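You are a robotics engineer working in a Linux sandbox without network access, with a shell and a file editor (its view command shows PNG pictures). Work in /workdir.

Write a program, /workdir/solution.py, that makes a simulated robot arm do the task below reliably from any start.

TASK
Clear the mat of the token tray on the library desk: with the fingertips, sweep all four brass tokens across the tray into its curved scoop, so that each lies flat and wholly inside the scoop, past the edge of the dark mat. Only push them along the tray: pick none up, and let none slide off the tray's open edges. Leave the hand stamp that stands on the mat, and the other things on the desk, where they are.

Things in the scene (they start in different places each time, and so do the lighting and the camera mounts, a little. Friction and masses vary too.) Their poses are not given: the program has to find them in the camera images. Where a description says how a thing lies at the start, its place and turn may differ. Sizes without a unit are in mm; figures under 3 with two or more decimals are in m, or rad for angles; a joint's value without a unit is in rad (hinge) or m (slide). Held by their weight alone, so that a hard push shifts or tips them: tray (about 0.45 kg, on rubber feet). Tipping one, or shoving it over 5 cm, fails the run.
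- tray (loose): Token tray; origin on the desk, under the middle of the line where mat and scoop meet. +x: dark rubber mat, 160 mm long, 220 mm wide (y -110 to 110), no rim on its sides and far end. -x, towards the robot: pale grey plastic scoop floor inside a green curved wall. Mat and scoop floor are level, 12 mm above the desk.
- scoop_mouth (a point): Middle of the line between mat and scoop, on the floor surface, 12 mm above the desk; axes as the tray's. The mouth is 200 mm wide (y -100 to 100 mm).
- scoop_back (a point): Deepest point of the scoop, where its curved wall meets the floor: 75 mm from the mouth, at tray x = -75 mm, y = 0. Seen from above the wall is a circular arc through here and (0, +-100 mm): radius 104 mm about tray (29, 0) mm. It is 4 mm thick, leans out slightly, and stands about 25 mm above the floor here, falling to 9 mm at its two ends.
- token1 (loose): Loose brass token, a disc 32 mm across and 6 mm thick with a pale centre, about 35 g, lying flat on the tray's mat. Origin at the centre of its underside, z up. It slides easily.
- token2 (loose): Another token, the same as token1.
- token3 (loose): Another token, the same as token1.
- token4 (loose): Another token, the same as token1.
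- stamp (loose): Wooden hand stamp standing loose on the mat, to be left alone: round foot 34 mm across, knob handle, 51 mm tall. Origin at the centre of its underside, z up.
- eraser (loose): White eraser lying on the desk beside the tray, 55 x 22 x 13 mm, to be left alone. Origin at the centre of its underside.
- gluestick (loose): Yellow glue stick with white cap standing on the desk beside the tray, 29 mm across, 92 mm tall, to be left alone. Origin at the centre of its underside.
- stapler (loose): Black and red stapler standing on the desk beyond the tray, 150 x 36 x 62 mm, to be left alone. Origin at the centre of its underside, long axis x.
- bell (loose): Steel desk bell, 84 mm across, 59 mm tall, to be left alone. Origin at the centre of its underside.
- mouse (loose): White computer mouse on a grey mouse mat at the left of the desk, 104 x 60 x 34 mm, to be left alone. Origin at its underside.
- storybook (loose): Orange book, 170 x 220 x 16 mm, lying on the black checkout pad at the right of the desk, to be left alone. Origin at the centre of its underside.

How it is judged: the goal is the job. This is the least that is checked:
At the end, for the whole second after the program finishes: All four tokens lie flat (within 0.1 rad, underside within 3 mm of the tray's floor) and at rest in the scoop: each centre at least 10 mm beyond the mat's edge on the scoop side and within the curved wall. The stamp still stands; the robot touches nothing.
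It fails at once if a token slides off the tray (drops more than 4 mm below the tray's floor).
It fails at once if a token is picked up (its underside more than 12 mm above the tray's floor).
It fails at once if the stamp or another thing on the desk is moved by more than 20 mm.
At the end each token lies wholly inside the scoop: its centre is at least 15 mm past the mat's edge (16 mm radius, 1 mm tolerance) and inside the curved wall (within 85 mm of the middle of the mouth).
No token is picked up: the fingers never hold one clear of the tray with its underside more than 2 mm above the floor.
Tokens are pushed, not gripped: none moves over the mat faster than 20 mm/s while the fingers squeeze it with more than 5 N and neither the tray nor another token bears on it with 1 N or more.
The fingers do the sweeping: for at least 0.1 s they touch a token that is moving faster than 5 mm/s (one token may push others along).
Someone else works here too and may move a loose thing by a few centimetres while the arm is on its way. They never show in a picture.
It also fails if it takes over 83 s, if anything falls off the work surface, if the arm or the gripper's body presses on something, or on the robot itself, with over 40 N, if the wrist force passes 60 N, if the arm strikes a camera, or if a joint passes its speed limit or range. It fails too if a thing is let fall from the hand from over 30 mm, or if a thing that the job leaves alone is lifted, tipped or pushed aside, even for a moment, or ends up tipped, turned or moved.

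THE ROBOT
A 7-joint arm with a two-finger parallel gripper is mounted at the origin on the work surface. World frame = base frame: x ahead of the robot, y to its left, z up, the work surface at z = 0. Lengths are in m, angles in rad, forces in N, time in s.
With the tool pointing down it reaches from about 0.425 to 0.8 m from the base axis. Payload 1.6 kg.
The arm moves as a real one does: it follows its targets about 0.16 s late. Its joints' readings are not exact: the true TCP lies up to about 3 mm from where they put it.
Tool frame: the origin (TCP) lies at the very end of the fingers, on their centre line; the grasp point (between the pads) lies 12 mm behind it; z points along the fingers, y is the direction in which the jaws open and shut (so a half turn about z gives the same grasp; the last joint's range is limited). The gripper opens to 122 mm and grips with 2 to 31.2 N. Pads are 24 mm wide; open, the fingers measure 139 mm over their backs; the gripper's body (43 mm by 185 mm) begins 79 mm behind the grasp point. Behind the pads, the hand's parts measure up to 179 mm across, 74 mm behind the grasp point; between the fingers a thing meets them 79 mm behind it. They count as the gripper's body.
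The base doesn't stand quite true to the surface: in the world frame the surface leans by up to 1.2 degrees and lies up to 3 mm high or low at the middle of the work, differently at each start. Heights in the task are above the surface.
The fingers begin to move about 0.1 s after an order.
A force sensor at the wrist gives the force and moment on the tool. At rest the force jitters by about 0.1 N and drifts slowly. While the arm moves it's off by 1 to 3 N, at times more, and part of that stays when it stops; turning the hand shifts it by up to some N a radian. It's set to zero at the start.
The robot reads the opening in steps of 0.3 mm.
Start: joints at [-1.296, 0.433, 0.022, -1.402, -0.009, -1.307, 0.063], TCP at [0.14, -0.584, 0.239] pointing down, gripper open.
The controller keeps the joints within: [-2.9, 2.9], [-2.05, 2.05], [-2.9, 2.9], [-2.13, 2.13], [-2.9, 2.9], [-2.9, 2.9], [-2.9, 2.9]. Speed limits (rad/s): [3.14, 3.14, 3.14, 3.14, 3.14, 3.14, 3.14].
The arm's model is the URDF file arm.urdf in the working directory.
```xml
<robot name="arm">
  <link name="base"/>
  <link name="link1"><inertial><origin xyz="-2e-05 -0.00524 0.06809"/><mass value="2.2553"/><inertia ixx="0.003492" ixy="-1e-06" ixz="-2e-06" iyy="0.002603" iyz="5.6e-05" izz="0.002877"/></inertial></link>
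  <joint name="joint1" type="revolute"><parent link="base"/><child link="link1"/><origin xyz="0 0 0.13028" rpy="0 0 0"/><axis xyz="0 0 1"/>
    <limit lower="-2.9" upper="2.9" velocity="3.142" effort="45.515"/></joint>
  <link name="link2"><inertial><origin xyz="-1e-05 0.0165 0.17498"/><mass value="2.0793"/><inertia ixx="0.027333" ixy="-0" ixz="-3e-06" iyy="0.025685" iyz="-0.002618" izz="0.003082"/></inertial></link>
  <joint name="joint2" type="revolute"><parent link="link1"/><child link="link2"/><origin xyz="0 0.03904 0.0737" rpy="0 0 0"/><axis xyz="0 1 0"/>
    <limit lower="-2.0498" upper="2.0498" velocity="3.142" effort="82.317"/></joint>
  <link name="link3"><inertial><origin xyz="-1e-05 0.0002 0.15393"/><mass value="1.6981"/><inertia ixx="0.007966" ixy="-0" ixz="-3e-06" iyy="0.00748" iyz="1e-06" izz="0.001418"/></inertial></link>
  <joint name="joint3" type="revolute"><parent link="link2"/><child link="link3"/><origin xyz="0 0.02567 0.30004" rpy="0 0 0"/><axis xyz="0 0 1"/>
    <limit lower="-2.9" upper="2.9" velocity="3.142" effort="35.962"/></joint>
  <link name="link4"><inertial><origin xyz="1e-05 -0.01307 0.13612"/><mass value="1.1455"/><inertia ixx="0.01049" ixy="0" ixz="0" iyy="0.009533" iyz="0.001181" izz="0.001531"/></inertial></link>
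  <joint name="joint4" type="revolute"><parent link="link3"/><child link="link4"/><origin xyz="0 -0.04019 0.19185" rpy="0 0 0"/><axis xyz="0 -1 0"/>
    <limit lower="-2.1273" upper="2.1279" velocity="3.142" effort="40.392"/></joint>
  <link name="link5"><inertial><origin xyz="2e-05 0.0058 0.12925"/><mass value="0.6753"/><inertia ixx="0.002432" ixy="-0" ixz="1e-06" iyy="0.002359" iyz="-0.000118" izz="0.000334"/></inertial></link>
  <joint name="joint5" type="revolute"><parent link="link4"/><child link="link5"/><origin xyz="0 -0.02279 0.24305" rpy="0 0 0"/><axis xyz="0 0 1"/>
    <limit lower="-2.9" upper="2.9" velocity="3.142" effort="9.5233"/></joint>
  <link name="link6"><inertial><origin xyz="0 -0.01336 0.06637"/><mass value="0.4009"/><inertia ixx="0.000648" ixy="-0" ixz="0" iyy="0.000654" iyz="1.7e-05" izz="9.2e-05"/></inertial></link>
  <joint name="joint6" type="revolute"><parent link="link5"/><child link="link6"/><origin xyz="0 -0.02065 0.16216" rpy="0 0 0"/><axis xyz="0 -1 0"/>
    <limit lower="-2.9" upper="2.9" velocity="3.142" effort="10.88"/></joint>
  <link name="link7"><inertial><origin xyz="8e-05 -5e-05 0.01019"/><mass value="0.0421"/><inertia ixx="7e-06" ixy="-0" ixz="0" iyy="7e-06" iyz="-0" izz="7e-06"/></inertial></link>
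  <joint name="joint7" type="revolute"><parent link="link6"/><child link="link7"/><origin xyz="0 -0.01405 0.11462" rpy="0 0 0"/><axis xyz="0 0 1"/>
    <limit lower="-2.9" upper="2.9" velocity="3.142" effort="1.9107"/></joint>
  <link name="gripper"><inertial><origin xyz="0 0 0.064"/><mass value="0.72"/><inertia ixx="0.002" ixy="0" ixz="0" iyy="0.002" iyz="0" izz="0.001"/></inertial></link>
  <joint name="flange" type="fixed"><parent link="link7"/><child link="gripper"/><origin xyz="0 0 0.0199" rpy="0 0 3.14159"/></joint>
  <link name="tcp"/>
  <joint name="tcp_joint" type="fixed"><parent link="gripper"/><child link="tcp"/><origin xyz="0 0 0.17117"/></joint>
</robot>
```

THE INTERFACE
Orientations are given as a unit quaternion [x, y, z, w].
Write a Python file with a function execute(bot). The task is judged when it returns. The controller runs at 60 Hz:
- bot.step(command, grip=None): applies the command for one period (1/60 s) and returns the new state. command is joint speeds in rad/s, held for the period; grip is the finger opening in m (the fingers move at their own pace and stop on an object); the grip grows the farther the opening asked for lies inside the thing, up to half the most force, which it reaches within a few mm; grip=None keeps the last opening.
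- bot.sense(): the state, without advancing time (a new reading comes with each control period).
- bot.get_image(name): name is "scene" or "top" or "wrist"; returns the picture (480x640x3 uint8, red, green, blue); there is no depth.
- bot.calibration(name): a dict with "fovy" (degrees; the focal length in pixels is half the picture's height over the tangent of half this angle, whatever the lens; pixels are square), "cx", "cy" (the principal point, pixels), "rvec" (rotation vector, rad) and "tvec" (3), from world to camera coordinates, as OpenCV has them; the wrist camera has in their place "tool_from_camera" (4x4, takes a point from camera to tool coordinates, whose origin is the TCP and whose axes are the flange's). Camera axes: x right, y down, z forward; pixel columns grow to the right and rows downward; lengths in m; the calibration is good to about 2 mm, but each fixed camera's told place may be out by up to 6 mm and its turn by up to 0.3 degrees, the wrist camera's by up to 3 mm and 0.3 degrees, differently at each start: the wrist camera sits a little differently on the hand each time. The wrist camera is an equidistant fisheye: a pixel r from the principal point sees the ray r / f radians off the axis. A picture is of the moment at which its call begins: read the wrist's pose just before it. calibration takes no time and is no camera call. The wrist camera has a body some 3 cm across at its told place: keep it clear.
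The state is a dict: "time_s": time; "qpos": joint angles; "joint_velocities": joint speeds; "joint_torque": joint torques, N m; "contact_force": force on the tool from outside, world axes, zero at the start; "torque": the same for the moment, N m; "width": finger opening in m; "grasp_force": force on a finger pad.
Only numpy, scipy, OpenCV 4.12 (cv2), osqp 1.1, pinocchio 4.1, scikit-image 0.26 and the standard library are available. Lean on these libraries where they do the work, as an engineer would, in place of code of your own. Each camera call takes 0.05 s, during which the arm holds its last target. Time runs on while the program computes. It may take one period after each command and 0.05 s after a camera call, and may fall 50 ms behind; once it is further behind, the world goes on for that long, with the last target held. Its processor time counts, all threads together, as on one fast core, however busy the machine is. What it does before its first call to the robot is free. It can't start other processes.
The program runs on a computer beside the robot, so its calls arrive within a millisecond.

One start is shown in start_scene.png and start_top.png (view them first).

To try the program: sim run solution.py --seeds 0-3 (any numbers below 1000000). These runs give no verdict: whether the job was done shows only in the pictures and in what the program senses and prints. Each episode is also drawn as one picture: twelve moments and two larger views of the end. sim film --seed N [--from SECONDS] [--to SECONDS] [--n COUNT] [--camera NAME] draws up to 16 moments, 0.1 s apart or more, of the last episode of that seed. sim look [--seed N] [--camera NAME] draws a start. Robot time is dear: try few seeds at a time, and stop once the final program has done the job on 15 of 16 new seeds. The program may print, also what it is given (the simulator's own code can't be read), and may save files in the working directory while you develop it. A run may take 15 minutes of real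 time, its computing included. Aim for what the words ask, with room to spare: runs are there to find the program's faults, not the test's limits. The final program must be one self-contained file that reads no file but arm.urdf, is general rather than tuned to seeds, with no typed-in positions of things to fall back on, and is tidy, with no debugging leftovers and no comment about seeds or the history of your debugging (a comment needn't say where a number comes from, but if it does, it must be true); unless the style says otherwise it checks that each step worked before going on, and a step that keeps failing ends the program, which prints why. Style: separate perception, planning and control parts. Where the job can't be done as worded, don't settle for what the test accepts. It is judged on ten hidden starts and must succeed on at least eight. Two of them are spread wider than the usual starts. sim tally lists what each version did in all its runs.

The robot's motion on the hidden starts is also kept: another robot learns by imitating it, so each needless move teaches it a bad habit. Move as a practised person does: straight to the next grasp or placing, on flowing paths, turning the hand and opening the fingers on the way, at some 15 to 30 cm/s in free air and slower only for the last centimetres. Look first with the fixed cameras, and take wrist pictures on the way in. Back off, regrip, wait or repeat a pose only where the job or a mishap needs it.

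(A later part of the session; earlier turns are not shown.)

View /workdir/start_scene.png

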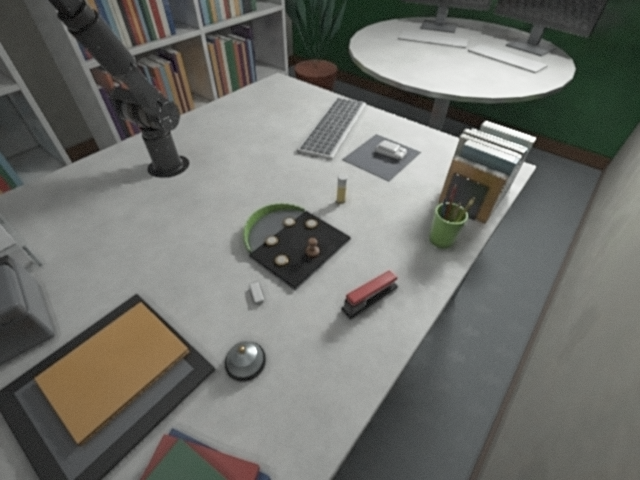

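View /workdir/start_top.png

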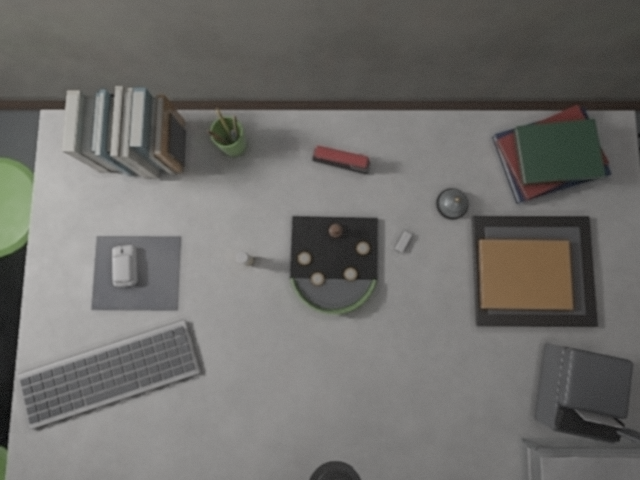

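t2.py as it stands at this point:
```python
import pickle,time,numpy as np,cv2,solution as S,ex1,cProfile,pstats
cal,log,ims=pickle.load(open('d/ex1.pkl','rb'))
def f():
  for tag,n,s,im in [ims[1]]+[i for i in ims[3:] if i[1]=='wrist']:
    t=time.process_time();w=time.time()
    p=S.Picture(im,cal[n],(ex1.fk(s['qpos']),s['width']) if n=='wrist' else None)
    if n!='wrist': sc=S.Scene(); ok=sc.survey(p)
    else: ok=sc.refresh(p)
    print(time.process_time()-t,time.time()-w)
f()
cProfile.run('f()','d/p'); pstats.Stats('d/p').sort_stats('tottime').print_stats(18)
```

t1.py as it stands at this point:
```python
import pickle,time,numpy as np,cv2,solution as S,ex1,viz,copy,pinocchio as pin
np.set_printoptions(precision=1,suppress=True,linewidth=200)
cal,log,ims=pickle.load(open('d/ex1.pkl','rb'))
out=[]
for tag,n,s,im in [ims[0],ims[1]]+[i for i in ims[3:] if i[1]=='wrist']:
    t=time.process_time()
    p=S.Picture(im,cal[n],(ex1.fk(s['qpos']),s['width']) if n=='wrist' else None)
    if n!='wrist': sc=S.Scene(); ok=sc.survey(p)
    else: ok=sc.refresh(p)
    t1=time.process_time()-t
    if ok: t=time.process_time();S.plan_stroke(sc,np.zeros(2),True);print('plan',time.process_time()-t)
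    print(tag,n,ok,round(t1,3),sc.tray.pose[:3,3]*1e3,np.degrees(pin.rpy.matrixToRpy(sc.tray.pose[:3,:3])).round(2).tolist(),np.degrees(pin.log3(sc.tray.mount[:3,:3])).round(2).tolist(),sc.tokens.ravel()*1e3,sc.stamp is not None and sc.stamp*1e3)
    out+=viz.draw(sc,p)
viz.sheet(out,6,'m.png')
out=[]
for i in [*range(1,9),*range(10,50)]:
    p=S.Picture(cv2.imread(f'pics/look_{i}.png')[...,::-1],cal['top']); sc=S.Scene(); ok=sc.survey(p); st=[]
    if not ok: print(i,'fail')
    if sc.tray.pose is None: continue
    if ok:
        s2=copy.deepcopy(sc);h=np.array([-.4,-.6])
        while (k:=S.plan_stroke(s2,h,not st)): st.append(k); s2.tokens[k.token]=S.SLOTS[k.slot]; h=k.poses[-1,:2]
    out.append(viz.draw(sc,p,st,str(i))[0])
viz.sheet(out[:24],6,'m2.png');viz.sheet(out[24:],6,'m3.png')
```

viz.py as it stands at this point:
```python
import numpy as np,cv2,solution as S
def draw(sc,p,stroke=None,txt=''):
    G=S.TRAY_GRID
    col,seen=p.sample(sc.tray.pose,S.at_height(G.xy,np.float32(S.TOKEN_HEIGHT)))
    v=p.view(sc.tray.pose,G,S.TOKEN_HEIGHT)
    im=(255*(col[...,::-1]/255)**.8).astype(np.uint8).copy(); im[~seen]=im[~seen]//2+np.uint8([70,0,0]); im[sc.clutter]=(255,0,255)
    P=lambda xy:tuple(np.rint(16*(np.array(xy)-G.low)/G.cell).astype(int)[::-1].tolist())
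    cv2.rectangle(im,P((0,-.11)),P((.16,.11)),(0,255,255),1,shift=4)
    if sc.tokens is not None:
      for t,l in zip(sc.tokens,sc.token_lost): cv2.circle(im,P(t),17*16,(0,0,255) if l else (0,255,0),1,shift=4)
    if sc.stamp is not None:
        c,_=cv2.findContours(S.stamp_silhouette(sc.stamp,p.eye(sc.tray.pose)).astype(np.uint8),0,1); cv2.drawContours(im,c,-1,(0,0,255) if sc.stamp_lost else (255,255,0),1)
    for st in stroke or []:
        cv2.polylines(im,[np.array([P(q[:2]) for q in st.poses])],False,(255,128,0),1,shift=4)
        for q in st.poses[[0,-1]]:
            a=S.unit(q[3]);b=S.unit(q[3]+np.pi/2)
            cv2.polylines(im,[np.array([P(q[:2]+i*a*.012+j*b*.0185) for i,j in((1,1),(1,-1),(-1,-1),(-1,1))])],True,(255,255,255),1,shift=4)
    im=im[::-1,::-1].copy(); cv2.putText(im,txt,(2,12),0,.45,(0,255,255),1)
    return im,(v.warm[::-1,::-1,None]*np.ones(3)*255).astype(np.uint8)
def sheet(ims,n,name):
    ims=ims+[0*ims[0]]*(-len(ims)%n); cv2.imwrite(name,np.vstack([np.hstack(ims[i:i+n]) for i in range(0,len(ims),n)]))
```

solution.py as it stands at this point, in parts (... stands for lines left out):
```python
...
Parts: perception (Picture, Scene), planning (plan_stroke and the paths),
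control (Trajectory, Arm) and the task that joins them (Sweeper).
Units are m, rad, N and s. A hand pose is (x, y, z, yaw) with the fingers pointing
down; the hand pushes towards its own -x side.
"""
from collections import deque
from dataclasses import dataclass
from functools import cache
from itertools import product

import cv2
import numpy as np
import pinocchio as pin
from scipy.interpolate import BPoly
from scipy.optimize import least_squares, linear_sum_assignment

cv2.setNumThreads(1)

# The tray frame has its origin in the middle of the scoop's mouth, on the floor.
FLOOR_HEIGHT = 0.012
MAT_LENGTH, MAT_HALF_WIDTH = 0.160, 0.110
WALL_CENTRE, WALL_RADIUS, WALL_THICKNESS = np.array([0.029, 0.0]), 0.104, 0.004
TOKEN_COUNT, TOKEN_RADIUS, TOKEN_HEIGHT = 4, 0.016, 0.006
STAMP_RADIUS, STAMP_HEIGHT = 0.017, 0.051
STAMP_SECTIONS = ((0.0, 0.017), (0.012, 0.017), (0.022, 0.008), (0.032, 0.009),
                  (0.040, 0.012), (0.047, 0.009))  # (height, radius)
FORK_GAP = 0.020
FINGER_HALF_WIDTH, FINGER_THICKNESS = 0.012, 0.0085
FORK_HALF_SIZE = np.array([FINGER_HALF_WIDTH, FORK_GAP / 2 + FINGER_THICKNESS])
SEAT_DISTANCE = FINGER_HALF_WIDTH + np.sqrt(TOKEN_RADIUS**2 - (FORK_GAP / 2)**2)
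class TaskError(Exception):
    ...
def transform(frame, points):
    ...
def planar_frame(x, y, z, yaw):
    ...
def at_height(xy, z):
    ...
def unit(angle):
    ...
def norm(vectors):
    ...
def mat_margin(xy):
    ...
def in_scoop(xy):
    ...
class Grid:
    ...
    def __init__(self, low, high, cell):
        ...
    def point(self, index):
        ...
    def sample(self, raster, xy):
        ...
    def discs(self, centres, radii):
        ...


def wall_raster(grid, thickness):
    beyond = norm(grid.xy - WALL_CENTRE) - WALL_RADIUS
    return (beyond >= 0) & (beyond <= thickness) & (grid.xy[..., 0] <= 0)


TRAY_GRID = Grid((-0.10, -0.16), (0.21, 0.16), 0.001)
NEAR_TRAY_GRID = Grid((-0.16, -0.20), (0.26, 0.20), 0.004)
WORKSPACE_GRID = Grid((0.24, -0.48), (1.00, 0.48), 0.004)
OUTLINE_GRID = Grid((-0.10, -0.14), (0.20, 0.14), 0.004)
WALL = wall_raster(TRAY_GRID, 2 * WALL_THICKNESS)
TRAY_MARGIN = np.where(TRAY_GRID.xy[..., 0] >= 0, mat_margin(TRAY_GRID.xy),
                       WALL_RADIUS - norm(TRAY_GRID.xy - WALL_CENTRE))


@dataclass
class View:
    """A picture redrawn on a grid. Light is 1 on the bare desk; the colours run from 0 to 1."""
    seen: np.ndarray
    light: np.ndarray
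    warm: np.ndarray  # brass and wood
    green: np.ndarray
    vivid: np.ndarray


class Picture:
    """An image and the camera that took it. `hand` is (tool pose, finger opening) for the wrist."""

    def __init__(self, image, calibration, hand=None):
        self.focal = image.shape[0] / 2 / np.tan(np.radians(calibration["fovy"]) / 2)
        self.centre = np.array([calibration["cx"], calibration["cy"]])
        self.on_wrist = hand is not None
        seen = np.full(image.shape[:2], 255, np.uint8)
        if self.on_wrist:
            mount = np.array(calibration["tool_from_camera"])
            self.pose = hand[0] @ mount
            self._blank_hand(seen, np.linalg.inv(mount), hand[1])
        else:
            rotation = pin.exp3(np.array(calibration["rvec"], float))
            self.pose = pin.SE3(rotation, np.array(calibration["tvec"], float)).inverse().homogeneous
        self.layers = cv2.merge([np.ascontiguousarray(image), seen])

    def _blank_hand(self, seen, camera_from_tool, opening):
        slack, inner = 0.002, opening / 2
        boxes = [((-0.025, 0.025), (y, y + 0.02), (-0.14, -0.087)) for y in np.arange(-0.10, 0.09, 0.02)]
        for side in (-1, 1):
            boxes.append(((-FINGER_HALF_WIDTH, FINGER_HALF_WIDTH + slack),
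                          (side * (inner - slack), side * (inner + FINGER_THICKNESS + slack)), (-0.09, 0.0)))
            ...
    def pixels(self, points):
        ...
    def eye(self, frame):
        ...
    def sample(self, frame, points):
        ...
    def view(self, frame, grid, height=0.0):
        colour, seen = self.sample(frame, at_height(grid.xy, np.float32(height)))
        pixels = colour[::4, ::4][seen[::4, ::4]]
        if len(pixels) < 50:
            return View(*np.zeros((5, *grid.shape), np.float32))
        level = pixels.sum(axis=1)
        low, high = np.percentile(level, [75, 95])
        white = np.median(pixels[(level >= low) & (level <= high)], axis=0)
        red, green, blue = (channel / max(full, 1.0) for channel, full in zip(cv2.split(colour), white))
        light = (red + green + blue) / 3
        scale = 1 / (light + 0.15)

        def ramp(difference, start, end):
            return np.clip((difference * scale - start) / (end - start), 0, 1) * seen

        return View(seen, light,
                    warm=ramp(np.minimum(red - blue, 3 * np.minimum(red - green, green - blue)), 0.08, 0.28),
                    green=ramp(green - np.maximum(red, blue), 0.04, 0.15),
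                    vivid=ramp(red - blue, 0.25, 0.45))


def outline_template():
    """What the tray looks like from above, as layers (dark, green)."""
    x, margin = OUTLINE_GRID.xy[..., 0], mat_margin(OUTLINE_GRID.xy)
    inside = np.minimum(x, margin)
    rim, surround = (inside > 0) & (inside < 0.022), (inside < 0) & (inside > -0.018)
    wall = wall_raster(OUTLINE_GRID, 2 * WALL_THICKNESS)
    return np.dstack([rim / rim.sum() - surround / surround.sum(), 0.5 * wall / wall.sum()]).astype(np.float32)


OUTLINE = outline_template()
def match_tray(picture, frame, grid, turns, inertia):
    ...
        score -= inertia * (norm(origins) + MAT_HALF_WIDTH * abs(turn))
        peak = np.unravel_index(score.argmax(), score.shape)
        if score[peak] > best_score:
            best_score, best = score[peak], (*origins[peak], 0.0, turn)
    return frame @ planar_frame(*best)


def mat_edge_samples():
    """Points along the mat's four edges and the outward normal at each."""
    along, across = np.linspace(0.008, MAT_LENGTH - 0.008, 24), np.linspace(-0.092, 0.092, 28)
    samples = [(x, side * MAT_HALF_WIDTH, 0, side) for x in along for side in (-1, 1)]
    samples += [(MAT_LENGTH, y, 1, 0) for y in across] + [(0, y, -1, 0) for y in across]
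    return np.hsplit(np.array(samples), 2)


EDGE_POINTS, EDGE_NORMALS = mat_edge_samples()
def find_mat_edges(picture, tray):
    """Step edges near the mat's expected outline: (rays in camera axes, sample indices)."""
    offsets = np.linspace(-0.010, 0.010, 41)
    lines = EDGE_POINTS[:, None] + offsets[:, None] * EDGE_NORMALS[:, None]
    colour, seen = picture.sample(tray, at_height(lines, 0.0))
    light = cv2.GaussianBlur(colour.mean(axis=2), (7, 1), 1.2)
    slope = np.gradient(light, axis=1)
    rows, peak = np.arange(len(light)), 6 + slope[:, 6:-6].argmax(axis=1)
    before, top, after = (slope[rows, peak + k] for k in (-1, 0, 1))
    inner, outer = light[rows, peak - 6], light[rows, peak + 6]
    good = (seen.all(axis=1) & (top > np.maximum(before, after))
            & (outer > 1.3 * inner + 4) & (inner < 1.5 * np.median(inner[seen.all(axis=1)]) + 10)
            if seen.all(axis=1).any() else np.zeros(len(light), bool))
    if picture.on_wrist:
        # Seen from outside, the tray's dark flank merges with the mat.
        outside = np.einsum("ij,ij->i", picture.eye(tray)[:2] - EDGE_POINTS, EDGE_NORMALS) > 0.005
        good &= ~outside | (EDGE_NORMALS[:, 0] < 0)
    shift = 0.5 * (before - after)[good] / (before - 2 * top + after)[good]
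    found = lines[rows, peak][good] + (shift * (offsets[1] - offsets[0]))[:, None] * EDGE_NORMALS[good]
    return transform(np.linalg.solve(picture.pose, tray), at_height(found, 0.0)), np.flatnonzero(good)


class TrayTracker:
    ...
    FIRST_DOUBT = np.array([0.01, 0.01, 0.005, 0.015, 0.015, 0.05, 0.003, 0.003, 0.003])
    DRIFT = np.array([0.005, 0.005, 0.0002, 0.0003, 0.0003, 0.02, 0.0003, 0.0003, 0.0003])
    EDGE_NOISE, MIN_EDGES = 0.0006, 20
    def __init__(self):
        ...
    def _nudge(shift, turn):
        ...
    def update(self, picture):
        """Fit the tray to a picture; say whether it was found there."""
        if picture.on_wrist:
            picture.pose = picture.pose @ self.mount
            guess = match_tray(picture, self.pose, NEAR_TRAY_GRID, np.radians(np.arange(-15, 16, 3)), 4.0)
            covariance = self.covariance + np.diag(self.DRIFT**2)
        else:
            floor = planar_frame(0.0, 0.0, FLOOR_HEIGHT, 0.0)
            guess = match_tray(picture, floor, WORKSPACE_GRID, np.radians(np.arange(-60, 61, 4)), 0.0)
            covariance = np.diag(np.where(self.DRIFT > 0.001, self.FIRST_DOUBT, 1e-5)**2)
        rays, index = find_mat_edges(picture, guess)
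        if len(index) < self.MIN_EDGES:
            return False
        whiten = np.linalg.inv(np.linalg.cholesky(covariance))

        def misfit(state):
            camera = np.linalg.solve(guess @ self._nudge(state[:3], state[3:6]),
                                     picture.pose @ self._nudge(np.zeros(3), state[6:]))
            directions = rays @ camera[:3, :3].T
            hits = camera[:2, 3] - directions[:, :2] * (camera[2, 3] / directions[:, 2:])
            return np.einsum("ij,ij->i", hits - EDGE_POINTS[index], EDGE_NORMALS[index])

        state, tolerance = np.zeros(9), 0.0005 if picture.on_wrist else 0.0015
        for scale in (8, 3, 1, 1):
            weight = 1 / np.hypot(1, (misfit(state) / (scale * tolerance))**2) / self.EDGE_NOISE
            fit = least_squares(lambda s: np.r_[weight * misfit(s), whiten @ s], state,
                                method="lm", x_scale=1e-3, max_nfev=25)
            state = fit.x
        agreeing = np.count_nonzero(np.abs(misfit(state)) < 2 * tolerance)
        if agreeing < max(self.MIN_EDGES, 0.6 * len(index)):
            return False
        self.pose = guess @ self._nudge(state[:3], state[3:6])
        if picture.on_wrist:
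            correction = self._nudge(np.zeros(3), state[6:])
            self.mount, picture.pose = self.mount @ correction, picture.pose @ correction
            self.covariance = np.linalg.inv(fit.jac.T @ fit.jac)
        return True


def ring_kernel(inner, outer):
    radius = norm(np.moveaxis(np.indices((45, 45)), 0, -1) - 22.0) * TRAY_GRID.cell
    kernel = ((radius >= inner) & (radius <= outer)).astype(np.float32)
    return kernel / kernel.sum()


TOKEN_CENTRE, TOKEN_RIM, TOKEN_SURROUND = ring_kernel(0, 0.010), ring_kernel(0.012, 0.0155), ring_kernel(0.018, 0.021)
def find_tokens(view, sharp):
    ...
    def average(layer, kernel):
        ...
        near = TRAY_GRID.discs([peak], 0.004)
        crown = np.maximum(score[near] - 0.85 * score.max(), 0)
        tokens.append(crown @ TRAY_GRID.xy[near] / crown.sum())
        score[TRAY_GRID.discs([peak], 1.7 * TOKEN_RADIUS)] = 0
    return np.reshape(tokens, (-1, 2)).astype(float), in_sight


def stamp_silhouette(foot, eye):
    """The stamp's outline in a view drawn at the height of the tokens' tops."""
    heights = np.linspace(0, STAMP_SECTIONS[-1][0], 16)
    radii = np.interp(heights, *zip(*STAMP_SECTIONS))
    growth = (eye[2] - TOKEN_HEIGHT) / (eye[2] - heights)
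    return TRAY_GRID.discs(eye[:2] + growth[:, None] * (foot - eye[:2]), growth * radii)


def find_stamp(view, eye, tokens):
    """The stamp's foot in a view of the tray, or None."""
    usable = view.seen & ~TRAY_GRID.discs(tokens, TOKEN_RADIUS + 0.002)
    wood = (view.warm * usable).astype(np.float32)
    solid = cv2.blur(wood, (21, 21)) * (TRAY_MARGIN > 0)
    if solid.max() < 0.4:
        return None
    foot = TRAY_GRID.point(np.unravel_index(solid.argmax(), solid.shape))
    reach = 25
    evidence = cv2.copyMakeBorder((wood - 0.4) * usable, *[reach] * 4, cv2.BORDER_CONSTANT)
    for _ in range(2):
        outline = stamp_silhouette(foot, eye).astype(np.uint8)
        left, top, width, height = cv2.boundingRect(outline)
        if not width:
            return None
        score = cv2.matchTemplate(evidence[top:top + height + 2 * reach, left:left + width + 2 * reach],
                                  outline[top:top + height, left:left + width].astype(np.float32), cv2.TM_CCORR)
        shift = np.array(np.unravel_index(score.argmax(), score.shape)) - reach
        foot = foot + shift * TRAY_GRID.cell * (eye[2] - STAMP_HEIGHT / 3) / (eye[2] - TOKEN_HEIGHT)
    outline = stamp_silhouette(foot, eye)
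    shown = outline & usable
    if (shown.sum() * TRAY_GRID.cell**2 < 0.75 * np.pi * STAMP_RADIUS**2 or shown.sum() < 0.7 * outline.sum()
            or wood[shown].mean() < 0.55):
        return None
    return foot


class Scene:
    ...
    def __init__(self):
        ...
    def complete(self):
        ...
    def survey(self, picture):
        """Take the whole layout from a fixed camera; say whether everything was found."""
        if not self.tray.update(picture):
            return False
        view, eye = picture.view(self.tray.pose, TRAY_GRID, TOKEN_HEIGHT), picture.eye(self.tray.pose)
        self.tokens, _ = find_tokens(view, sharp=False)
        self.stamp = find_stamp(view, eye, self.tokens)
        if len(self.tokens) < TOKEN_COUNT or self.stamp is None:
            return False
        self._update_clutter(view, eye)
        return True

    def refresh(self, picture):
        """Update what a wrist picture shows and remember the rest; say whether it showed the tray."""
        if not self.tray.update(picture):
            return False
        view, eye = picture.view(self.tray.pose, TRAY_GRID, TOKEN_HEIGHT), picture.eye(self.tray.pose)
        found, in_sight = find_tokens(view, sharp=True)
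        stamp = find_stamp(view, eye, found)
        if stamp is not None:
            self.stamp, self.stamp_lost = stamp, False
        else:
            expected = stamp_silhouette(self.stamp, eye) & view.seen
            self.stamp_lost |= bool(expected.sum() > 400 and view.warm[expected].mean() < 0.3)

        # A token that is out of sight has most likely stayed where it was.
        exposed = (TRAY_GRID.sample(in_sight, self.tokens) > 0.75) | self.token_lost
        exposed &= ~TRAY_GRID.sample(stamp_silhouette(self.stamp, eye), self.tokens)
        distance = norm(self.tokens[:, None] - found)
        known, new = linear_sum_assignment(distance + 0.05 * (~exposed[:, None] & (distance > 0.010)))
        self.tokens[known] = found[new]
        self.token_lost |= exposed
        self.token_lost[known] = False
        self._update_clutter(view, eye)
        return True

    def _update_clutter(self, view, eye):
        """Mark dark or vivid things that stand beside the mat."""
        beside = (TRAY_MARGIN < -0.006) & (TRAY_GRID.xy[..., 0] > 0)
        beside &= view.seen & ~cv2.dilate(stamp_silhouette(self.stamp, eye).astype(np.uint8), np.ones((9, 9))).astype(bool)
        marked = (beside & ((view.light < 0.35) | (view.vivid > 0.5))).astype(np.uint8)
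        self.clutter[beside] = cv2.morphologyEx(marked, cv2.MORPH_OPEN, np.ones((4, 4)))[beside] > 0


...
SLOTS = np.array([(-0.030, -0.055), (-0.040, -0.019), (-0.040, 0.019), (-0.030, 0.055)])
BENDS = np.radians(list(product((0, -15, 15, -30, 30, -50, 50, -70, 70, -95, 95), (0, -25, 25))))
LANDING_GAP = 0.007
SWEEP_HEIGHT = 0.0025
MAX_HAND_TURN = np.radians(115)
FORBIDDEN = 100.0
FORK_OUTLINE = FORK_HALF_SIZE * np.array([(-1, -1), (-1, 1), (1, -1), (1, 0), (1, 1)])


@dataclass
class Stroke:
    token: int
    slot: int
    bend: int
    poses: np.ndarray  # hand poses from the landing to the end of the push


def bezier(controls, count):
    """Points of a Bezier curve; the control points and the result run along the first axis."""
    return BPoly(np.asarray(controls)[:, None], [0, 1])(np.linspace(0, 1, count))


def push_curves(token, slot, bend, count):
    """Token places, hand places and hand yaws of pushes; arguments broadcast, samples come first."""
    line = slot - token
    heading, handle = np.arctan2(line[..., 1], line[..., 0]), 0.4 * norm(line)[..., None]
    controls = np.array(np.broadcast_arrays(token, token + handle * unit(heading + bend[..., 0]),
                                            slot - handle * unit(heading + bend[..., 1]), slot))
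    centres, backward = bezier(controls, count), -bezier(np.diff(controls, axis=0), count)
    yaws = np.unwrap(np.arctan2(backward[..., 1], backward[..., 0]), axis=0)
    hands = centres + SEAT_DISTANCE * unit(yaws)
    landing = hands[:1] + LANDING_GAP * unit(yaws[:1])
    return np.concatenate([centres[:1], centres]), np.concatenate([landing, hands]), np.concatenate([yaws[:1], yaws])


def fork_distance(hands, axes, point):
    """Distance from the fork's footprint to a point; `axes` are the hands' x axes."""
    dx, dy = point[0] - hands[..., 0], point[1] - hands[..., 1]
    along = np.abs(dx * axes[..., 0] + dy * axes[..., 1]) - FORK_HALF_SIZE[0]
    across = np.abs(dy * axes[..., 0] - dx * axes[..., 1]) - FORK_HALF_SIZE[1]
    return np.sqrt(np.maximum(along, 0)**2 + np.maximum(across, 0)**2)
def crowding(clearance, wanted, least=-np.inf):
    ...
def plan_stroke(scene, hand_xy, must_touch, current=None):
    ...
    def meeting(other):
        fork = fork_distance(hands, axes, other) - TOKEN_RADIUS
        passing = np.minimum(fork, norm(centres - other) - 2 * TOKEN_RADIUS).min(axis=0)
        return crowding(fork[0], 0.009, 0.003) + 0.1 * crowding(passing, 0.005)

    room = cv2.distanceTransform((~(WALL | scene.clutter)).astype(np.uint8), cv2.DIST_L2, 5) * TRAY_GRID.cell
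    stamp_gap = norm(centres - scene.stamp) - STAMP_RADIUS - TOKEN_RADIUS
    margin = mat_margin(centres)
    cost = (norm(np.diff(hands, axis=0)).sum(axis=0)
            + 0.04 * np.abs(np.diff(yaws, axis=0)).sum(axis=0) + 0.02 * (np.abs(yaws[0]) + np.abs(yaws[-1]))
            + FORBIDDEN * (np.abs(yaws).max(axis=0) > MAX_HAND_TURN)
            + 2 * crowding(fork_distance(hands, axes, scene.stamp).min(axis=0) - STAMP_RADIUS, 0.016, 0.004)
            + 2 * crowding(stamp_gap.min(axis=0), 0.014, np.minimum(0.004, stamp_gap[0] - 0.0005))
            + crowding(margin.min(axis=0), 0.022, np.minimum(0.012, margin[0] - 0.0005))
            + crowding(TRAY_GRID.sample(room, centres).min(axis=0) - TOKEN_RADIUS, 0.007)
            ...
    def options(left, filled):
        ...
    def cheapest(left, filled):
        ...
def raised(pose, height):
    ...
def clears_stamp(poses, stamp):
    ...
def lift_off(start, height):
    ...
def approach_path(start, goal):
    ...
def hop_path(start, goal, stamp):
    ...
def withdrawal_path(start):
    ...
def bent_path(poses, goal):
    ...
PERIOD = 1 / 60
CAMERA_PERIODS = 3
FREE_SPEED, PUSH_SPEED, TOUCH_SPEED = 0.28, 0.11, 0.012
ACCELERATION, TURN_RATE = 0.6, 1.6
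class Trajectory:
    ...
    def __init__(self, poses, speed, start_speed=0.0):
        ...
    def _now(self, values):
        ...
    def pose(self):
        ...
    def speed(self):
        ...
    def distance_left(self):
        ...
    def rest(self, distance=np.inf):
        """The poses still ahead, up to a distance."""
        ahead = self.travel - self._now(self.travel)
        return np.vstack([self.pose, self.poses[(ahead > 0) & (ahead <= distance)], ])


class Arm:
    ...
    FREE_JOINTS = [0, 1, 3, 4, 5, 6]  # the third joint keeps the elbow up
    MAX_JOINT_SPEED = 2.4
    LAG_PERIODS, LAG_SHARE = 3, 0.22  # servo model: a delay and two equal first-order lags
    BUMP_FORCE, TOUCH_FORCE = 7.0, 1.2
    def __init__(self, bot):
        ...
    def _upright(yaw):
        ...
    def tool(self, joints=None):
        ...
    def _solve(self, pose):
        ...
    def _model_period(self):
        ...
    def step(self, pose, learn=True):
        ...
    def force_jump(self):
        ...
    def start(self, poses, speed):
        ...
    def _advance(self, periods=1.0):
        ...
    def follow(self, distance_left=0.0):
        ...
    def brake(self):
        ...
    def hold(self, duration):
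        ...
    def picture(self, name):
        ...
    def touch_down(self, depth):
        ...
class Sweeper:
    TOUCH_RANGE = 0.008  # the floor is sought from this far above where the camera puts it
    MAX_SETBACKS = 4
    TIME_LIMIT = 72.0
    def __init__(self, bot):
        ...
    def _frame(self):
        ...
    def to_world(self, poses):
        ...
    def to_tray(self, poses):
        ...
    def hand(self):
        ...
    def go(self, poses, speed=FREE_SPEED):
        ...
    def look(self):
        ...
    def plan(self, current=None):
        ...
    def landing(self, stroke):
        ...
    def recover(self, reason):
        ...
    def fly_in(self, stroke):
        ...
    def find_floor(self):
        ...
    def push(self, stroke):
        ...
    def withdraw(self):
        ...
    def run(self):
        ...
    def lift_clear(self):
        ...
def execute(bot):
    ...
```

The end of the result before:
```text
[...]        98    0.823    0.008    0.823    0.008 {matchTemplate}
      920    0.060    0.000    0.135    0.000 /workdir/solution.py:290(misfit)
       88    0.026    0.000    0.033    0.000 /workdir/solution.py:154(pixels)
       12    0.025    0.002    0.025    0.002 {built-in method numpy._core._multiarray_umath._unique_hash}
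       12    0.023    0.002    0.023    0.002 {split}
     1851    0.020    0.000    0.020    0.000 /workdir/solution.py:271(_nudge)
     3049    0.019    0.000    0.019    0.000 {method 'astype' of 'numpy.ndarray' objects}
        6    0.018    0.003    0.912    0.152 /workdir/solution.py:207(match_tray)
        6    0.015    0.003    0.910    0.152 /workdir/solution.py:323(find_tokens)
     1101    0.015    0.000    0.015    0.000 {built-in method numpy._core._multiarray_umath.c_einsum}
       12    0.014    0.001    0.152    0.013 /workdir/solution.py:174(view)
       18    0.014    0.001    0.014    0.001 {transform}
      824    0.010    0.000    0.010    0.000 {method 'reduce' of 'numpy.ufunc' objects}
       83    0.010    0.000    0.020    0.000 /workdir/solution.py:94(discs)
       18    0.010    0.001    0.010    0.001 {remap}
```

```bash
cd /workdir; cat > ed.py <<'E'
import re
s=open('solution.py').read()
def rep(a,b):
    global s
    assert s.count(a)==1,(s.count(a),a); s=s.replace(a,b)
def between(a,b,new):
    global s
    i=s.index(a); j=s.index(b,i); s=s[:i]+new+s[j:]
E
cat > e1.py <<'E'
exec(open('ed.py').read())
rep("from scipy.interpolate import BPoly\nfrom scipy.optimize import least_squares, linear_sum_assignment","from scipy import fft, signal\nfrom scipy.interpolate import BPoly\nfrom scipy.optimize import approx_fprime, linear_sum_assignment")
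rep("Grid((-0.10, -0.16), (0.21, 0.16), 0.001)","Grid((-0.09, -0.156), (0.21, 0.156), 0.0015)")
rep("Grid((-0.16, -0.20), (0.26, 0.20), 0.004)","Grid((-0.164, -0.212), (0.264, 0.216), 0.004)")
rep("Grid((0.24, -0.48), (1.00, 0.48), 0.004)","Grid((0.236, -0.476), (1.00, 0.48), 0.004)")
between("@dataclass\nclass View","class Picture",'''@dataclass
class View:
    """A picture redrawn on a grid, in colours that are 1 on the bare desk."""
    seen: np.ndarray
    red: np.ndarray
    green: np.ndarray
    blue: np.ndarray

    @cached_property
    def light(self):
        return (self.red + self.green + self.blue) / 3

    @cached_property
    def warmth(self):
        """Positive on brass and wood, but not on pure red or on green."""
        return np.minimum(self.red - self.blue, 3 * np.minimum(self.red - self.green, self.green - self.blue))

    @cached_property
    def warm(self):
        return self.membership(self.warmth, 0.08, 0.26)

    def membership(self, tint, start, full):
        """A colour difference, relative to the light there, as a share from 0 to 1."""
        return np.clip((tint / (self.light + 0.15) - start) / (full - start), 0, 1) * self.seen


''')
rep("import cache","import cache, cached_property")
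between("        if len(pixels) < 50:","def outline_template",'''        white = np.ones(3)
        if len(pixels) > 50:
            ranked = pixels[pixels.sum(axis=1).argsort()]
            white = np.maximum(np.median(ranked[int(0.75 * len(ranked)):int(0.95 * len(ranked))], axis=0), 1)
        return View(seen, *(colour[..., channel] / float(white[channel]) for channel in range(3)))


''')
between("def outline_template","def mat_edge_samples",'''def outline_spectra(grid, turns):
    """Spectra of the tray's looks from above at each turn, as layers (dark, green)."""
    inside = np.minimum(OUTLINE_GRID.xy[..., 0], mat_margin(OUTLINE_GRID.xy))
    rim, surround = (inside > 0) & (inside < 0.022), (inside < 0) & (inside > -0.018)
    wall = wall_raster(OUTLINE_GRID, 2 * WALL_THICKNESS)
    looks = np.dstack([rim / rim.sum() - surround / surround.sum(), 0.5 * wall / wall.sum()]).astype(np.float32)
    row, column = -OUTLINE_GRID.low / OUTLINE_GRID.cell
    turned = [cv2.warpAffine(looks, cv2.getRotationMatrix2D((column, row), np.degrees(turn), 1.0), looks.shape[1::-1])
              for turn in turns]
    return fft.rfft2(np.moveaxis(turned, -1, 1), grid.shape).conj()


class TraySearch:
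    """Template search for the tray over a grid; `inertia` is the score given up per metre moved."""

    def __init__(self, grid, max_turn_deg, inertia):
        self.grid, self.turns = grid, np.radians(np.arange(-max_turn_deg, max_turn_deg + 1, 3))
        self.spectra = outline_spectra(grid, self.turns)
        rows, columns = np.array(grid.shape) - OUTLINE_GRID.shape + 1
        self.origins = grid.xy[:rows, :columns] - OUTLINE_GRID.low
        self.handicap = inertia * (norm(self.origins) + MAT_HALF_WIDTH * np.abs(self.turns)[:, None, None])

    def best_pose(self, picture, frame):
        view = picture.view(frame, self.grid)
        layers = np.array([np.clip((0.55 - view.light) / 0.2, -1, 1) * view.seen,
                           view.membership(view.green - np.maximum(view.red, view.blue), 0.04, 0.15)])
        score = fft.irfft2((fft.rfft2(layers) * self.spectra).sum(axis=1), self.grid.shape)
        score = score[:, :self.origins.shape[0], :self.origins.shape[1]] - self.handicap
        turn, row, column = np.unravel_index(score.argmax(), score.shape)
        return frame @ planar_frame(*self.origins[row, column], 0.0, self.turns[turn])


WIDE_SEARCH, NEAR_SEARCH = TraySearch(WORKSPACE_GRID, 60, 0.0), TraySearch(NEAR_TRAY_GRID, 18, 4.0)


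''')
rep("match_tray(picture, self.pose, NEAR_TRAY_GRID, np.radians(np.arange(-15, 16, 3)), 4.0)","NEAR_SEARCH.best_pose(picture, self.pose)")
rep("""            floor = planar_frame(0.0, 0.0, FLOOR_HEIGHT, 0.0)
            guess = match_tray(picture, floor, WORKSPACE_GRID, np.radians(np.arange(-60, 61, 4)), 0.0)
""","""            guess = WIDE_SEARCH.best_pose(picture, planar_frame(0.0, 0.0, FLOOR_HEIGHT, 0.0))
""")
rep("whiten = np.linalg.inv(np.linalg.cholesky(covariance))","prior = np.linalg.inv(covariance)")
between("        for scale in (8, 3, 1, 1):","        agreeing =",'''        for scale in (8, 4, 2, 1, 1):
            error, jacobian = misfit(state), approx_fprime(state, misfit, 1e-6)
            weighted = jacobian.T / (1 + (error / (scale * tolerance))**4) / self.EDGE_NOISE**2
            information = prior + weighted @ jacobian
            state = state - np.linalg.solve(information, weighted @ error + prior @ state)
''')
rep("np.linalg.inv(fit.jac.T @ fit.jac)","np.linalg.inv(information)")
between("    good = (seen.all","    if picture.on_wrist:\n        # Seen",'''    good = seen.all(axis=1) & (top > np.maximum(before, after)) & (outer > 1.2 * inner + 4)
    if good.any():
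        good &= inner < 1.5 * np.median(inner[good]) + 10
''')
between("def ring_kernel","def stamp_silhouette",'''def ring_kernels(*rings):
    radius = norm(np.moveaxis(np.indices((31, 31)), 0, -1) - 15.0) * TRAY_GRID.cell
    kernels = np.array([(radius >= inner) & (radius <= outer) for inner, outer in rings], np.float32)
    return kernels / kernels.sum(axis=(1, 2), keepdims=True)


TOKEN_ZONES = ring_kernels((0, 0.010), (0.012, 0.0156), (0.018, 0.022))  # centre, rim, surround


def zone_means(layer, seen):
    """For a token at each cell: a layer's mean over each zone, and the share of each that is in sight."""
    layers = np.array([layer * seen, seen], np.float32)
    sums, shares = signal.fftconvolve(layers[:, None], TOKEN_ZONES[None], axes=(2, 3))[..., 15:-15, 15:-15]
    return sums / np.maximum(shares, 0.1), shares


def strongest_spots(score, count, threshold):
    """The highest peaks of a raster over the tray, a token's width or so apart."""
    score = cv2.GaussianBlur(score, (0, 0), 0.6) * (TRAY_MARGIN > 0)
    spots = []
    while len(spots) < count and score.max() > threshold:
        peak = TRAY_GRID.point(np.unravel_index(score.argmax(), score.shape))
        near = TRAY_GRID.discs([peak], 0.005)
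        crown = np.maximum(score[near] - 0.8 * score.max(), 0)
        spots.append(crown @ TRAY_GRID.xy[near] / crown.sum())
        score[TRAY_GRID.discs([peak], 1.7 * TOKEN_RADIUS)] = 0
    return np.reshape(spots, (-1, 2)).astype(float)


def find_things_from_afar(view, eye):
    """(tokens, stamp) or None. From afar each is just a spot, and the stamp is the brownest."""
    (centre, rim, surround), _ = zone_means(view.light + 2 * view.warmth.clip(0), view.seen)
    spots = strongest_spots((centre + rim) / 2 - surround, TOKEN_COUNT + 1, 0.08)
    if len(spots) <= TOKEN_COUNT:
        return None
    (brownness, _, _), _ = zone_means((view.red - view.blue) / (view.light + 0.05), view.seen)
    stamp = TRAY_GRID.sample(brownness, spots).argmax()
    parallax = (eye[2] - STAMP_HEIGHT / 3) / (eye[2] - TOKEN_HEIGHT)
    return np.delete(spots, stamp, axis=0), eye[:2] + parallax * (spots[stamp] - eye[:2])


def find_tokens(view):
    """Brass rims in a close view, and a raster of how much of a rim would be in sight."""
    (centre, rim, surround), (_, in_sight, _) = zone_means(view.warm, view.seen)
    score = (rim - centre - 0.5 * surround) * np.clip(in_sight / 0.25, 0, 1)
    return strongest_spots(score, TOKEN_COUNT, 0.45), in_sight


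''')
rep("cv2.blur(wood, (21, 21))","cv2.blur(wood, (15, 15))")
rep("reach = 25","reach = 16")
rep("in a view of the tray, or None","in a close view, or None")
rep('''        self.tokens, _ = find_tokens(view, sharp=False)
        self.stamp = find_stamp(view, eye, self.tokens)
        if len(self.tokens) < TOKEN_COUNT or self.stamp is None:
            return False
''','''        things = find_things_from_afar(view, eye)
        if things is None:
            return False
        self.tokens, self.stamp = things
''')
rep("find_tokens(view, sharp=True)","find_tokens(view)")
rep("expected.sum() > 400","expected.sum() > 200")
between("        beside = (TRAY_MARGIN","\n\n# ---",'''        stamp = cv2.dilate(stamp_silhouette(self.stamp, eye).astype(np.uint8), np.ones((7, 7))) > 0
        beside = (TRAY_MARGIN < -0.006) & (TRAY_GRID.xy[..., 0] > 0) & view.seen & ~stamp
        marked = beside & ((view.light < 0.35) | (view.membership(view.red - view.blue, 0.25, 0.45) > 0.5))
        self.clutter[beside] = cv2.morphologyEx(marked.astype(np.uint8), cv2.MORPH_OPEN, np.ones((3, 3)))[beside] > 0
''')
rep("+ 0.04 * np.abs(np.diff(yaws","+ 0.06 * np.abs(np.diff(yaws")
rep("& (ahead <= distance)], ])","& (ahead <= distance)]])")
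open('solution.py','w').write(s)
E
python3 e1.py; sed -i 's/^    im=im\[::-1,::-1\].copy();/    im=cv2.resize(im[::-1,::-1],None,fx=1.5,fy=1.5);/; s/return im,(v.warm\[::-1,::-1,None\]\*np.ones(3)\*255).astype(np.uint8)/return im,cv2.resize((v.warm[::-1,::-1,None]*np.ones(3)*255).astype(np.uint8),None,fx=1.5,fy=1.5)/; s/17\*16/int(17*16\/1.5)/' viz.py; python3 t2.py | cut -c1-150; python3 t1.py
```

View /workdir/m3.png

```text
5.920655684 5.9667792320251465
0.26516068100000467 0.3044581413269043
0.052042021000005434 0.059123992919921875
0.04460195100000419 0.04462289810180664
0.08689028799999932 0.08693218231201172
0.03285816399999675 0.03286409378051758
0.18114814499999454 0.18115544319152832
0.04364403099999947 0.043650150299072266
0.043389827999995134 0.04388999938964844
0.03894317299999983 0.038950204849243164
0.04413995699999873 0.044152021408081055
0.04263380900000158 0.04268836975097656
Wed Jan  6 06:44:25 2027    d/p

         34146 function calls (34136 primitive calls) in 0.395 seconds

   Ordered by: internal time
   List reduced from 263 to 18 due to restriction <18>

   ncalls  tottime  percall  cumtime  percall filename:lineno(function)
      232    0.113    0.000    0.113    0.000 {method 'reduce' of 'numpy.ufunc' objects}
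       13    0.055    0.004    0.055    0.004 {built-in method scipy.fft._pocketfft.pypocketfft.c2r}
      336    0.016    0.000    0.037    0.000 /workdir/solution.py:301(misfit)
       20    0.016    0.001    0.016    0.001 {built-in method scipy.fft._pocketfft.pypocketfft.r2c}
       10    0.014    0.001    0.014    0.001 {matchTemplate}
       88    0.012    0.000    0.016    0.000 /workdir/solution.py:171(pixels)
        6    0.010    0.002    0.161    0.027 /workdir/solution.py:223(best_pose)
       81    0.008    0.000    0.018    0.000 /workdir/solution.py:95(discs)
        6    0.008    0.001    0.015    0.003 /workdir/solution.py:341(strongest_spots)
     1461    0.007    0.000    0.007    0.000 {method 'astype' of 'numpy.ndarray' objects}
      683    0.007    0.000    0.007    0.000 /workdir/solution.py:283(_nudge)
       18    0.006    0.000    0.006    0.000 {remap}
      431    0.005    0.000    0.005    0.000 {built-in method numpy._core._multiarray_umath.c_einsum}
        6    0.004    0.001    0.004    0.001 {merge}
      572    0.004    0.000    0.004    0.000 {built-in method numpy.array}
       18    0.004    0.000    0.004    0.000 {transform}
      486    0.004    0.000    0.004    0.000 {circle}


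plan 0.018645377999998658
start scene True 3.682 [553.  -40.7  12. ] [0.0, 0.0, -18.35] [0.0, 0.0, 0.0] [107.8   1.4 102.7  73.   48.9  11.    6.6 -53.9] [ 90.  -65.3]
plan 0.012966800000000944
start top True 0.349 [554.8 -38.2  12. ] [-0.0, 0.0, -19.02] [0.0, 0.0, 0.0] [113.2   0.8  53.6   9.4 108.3  72.3  11.  -55.9] [114.6 -71.4]
plan 0.014703190999998839
mid wrist True 0.042 [549.4 -38.6  10.3] [0.96, -0.12, -19.1] [-0.02, 0.03, 0.01] [112.9   0.2  53.3   9.4 108.   71.7   9.6 -55.8] [113.9 -75. ]
plan 0.012631664000000598
a wrist True 0.027 [548.6 -39.   10.2] [0.79, -0.09, -19.17] [-0.02, 0.03, 0.01] [113.3   0.1  53.5   9.4 108.4  71.7   9.8 -55.9] [115.3 -75.1]
plan 0.016071965999998383
b wrist True 0.037 [548.4 -39.   10.2] [0.77, -0.09, -19.25] [-0.02, 0.03, 0.01] [113.2   0.   53.5   9.3 108.4  71.7   9.8 -56.1] [115.3 -75. ]
plan 0.016205258999999472
c wrist True 0.035 [548.1 -38.5  10.2] [0.81, -0.04, -19.14] [-0.11, 0.04, 0.01] [113.1   0.1  53.6   9.4 108.2  71.6  10.2 -55.7] [113.8 -75.1]
plan 0.01791256699999977
d wrist True 0.028 [554.5 -39.3  10.2] [0.85, -0.01, -19.1] [-0.13, -0.0, -0.01] [112.6   0.3  53.    9.4 107.7  71.4   9.8 -55.8] [113.8 -73.6]
```

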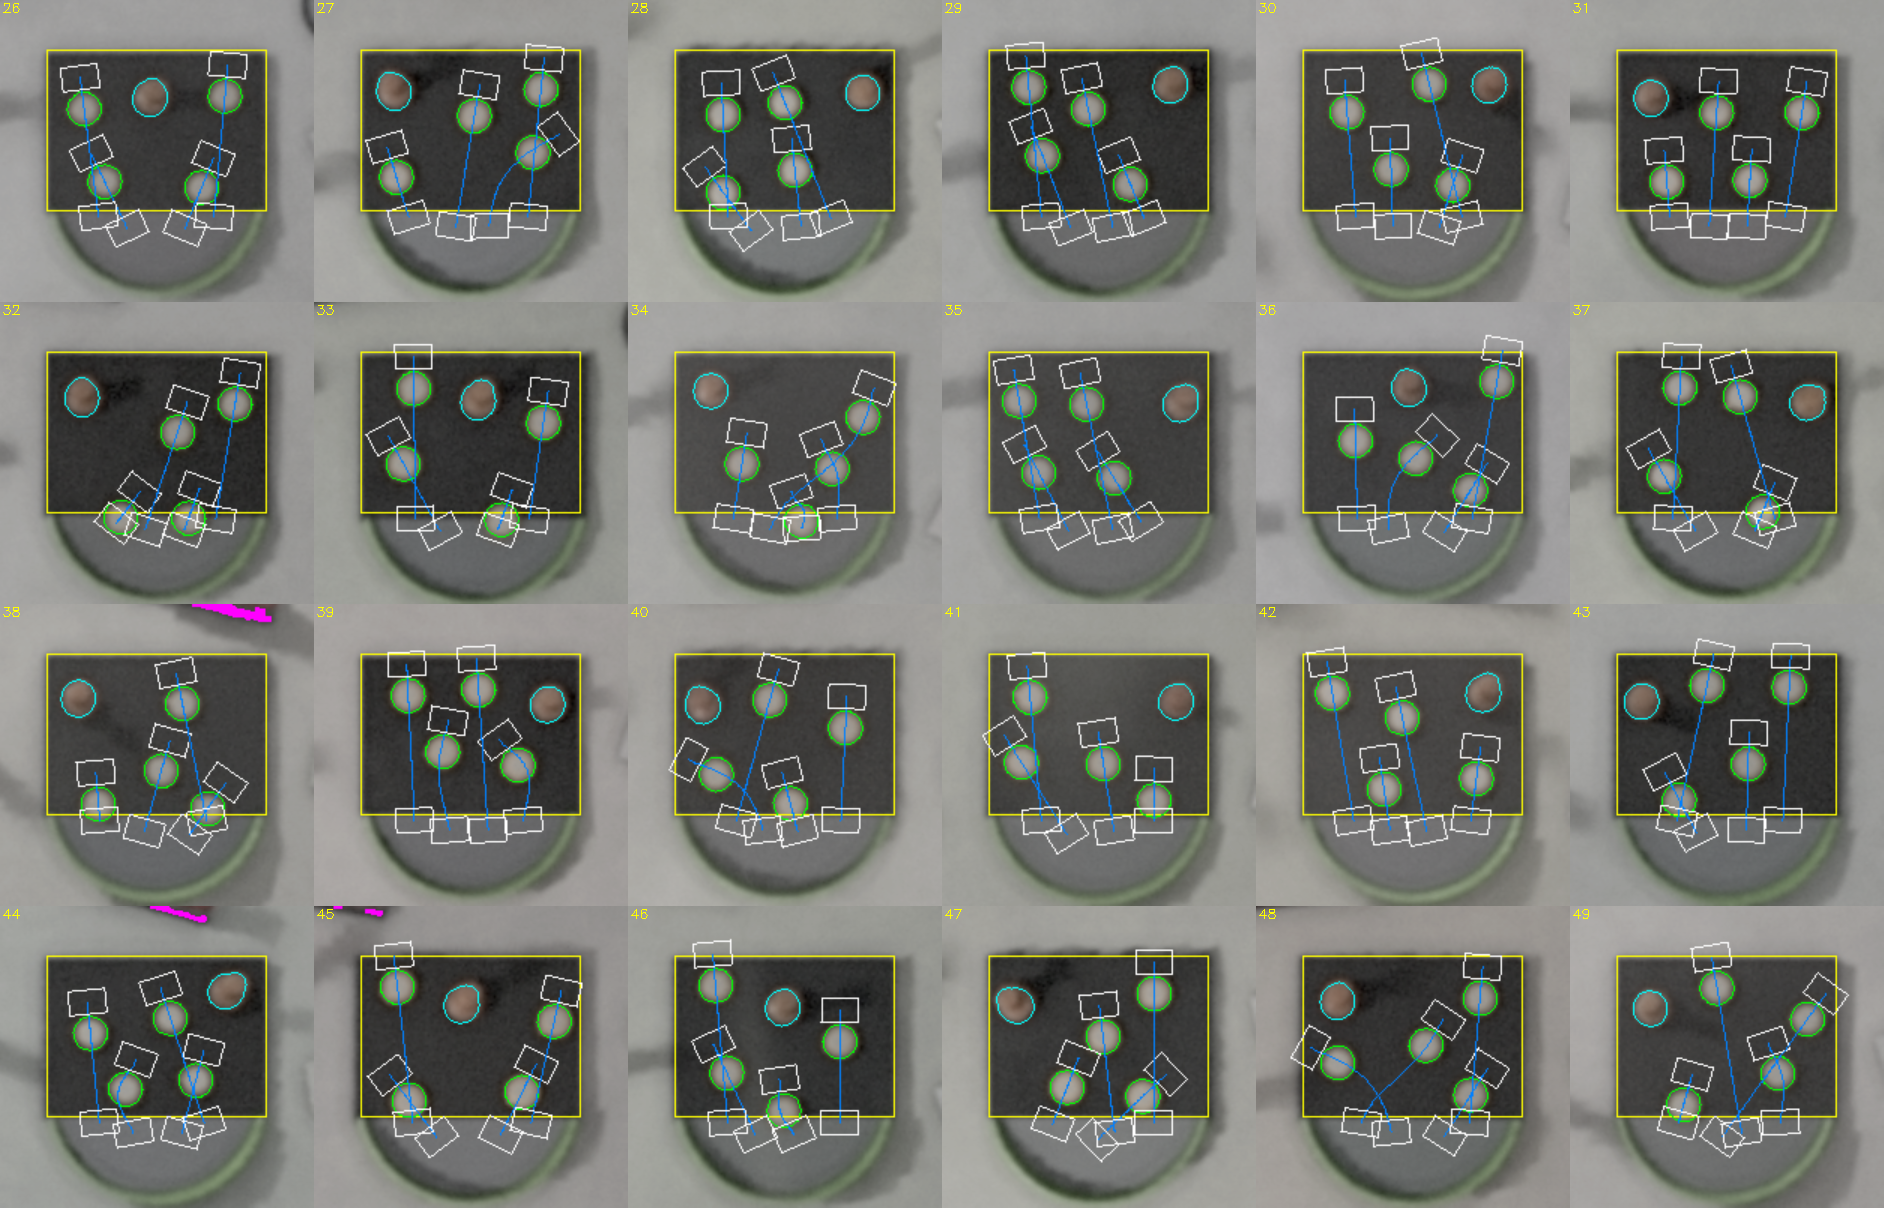

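```bash
cd /workdir; sed -i 's/^f()$//' t2.py; python3 t2.py | cut -c1-170 | head -24
cat > e1.py <<'E'
exec(open('ed.py').read())
rep('''        score = fft.irfft2((fft.rfft2(layers) * self.spectra).sum(axis=1), self.grid.shape)
        score = score[:, :self.origins.shape[0], :self.origins.shape[1]] - self.handicap
''','''        dark, green = fft.rfft2(layers)
        rows, columns = self.origins.shape[:2]
        score = -self.handicap
        for plane, looks in zip(score, self.spectra):
            plane += fft.irfft2(dark * looks[0] + green * looks[1], self.grid.shape)[:rows, :columns]
''')
rep("return fft.rfft2(np.moveaxis(turned, -1, 1), grid.shape).conj()","return [fft.rfft2(np.moveaxis(layers, -1, 0), grid.shape).conj() for layers in turned]")
open('solution.py','w').write(s)
E
python3 e1.py;  python3 t2.py | cut -c1-170 | head -24
```

```text
3.0593917359999994 3.470107078552246
0.031468185999999676 0.031473398208618164
0.03316795399999961 0.03317594528198242
0.03459039899999894 0.035089969635009766
0.03529953600000013 0.03624224662780762
0.03162826299999999 0.032708168029785156
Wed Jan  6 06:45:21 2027    d/p

         34173 function calls (34155 primitive calls) in 3.639 seconds

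   Ordered by: internal time
   List reduced from 267 to 18 due to restriction <18>

   ncalls  tottime  percall  cumtime  percall filename:lineno(function)
      232    2.042    0.009    2.042    0.009 {method 'reduce' of 'numpy.ufunc' objects}
        6    0.673    0.112    3.109    0.518 /workdir/solution.py:223(best_pose)
        6    0.259    0.043    0.259    0.043 {merge}
       18    0.132    0.007    0.132    0.007 {transform}
       88    0.114    0.001    0.117    0.001 /workdir/solution.py:171(pixels)
     1461    0.067    0.000    0.067    0.000 {method 'astype' of 'numpy.ndarray' objects}
       24    0.064    0.003    0.066    0.003 /workdir/solution.py:54(at_height)
       13    0.045    0.003    0.045    0.003 {built-in method scipy.fft._pocketfft.pypocketfft.c2r}
      336    0.012    0.000    0.032    0.000 /workdir/solution.py:301(misfit)
2.48217419 2.658906936645508
0.04260656199999957 0.07592058181762695
0.03689365100000064 0.038575172424316406
0.031450341000000215 0.0317075252532959
0.03115990900000032 0.03116631507873535
0.027691293000000172 0.028530120849609375
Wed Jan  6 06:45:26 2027    d/p

         38955 function calls (38937 primitive calls) in 2.865 seconds

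   Ordered by: internal time
   List reduced from 267 to 18 due to restriction <18>

   ncalls  tottime  percall  cumtime  percall filename:lineno(function)
        6    2.491    0.415    2.531    0.422 /workdir/solution.py:223(best_pose)
        6    0.093    0.015    2.705    0.451 /workdir/solution.py:290(update)
      113    0.058    0.001    0.058    0.001 {built-in method scipy.fft._pocketfft.pypocketfft.c2r}
       88    0.022    0.000    0.025    0.000 /workdir/solution.py:171(pixels)
        7    0.013    0.002    0.083    0.012 /workdir/solution.py:337(zone_means)
      336    0.012    0.000    0.036    0.000 /workdir/solution.py:304(misfit)
       10    0.012    0.001    0.012    0.001 {matchTemplate}
       20    0.011    0.001    0.011    0.001 {built-in method scipy.fft._pocketfft.pypocketfft.r2c}
      683    0.010    0.000    0.010    0.000 /workdir/solution.py:286(_nudge)
```

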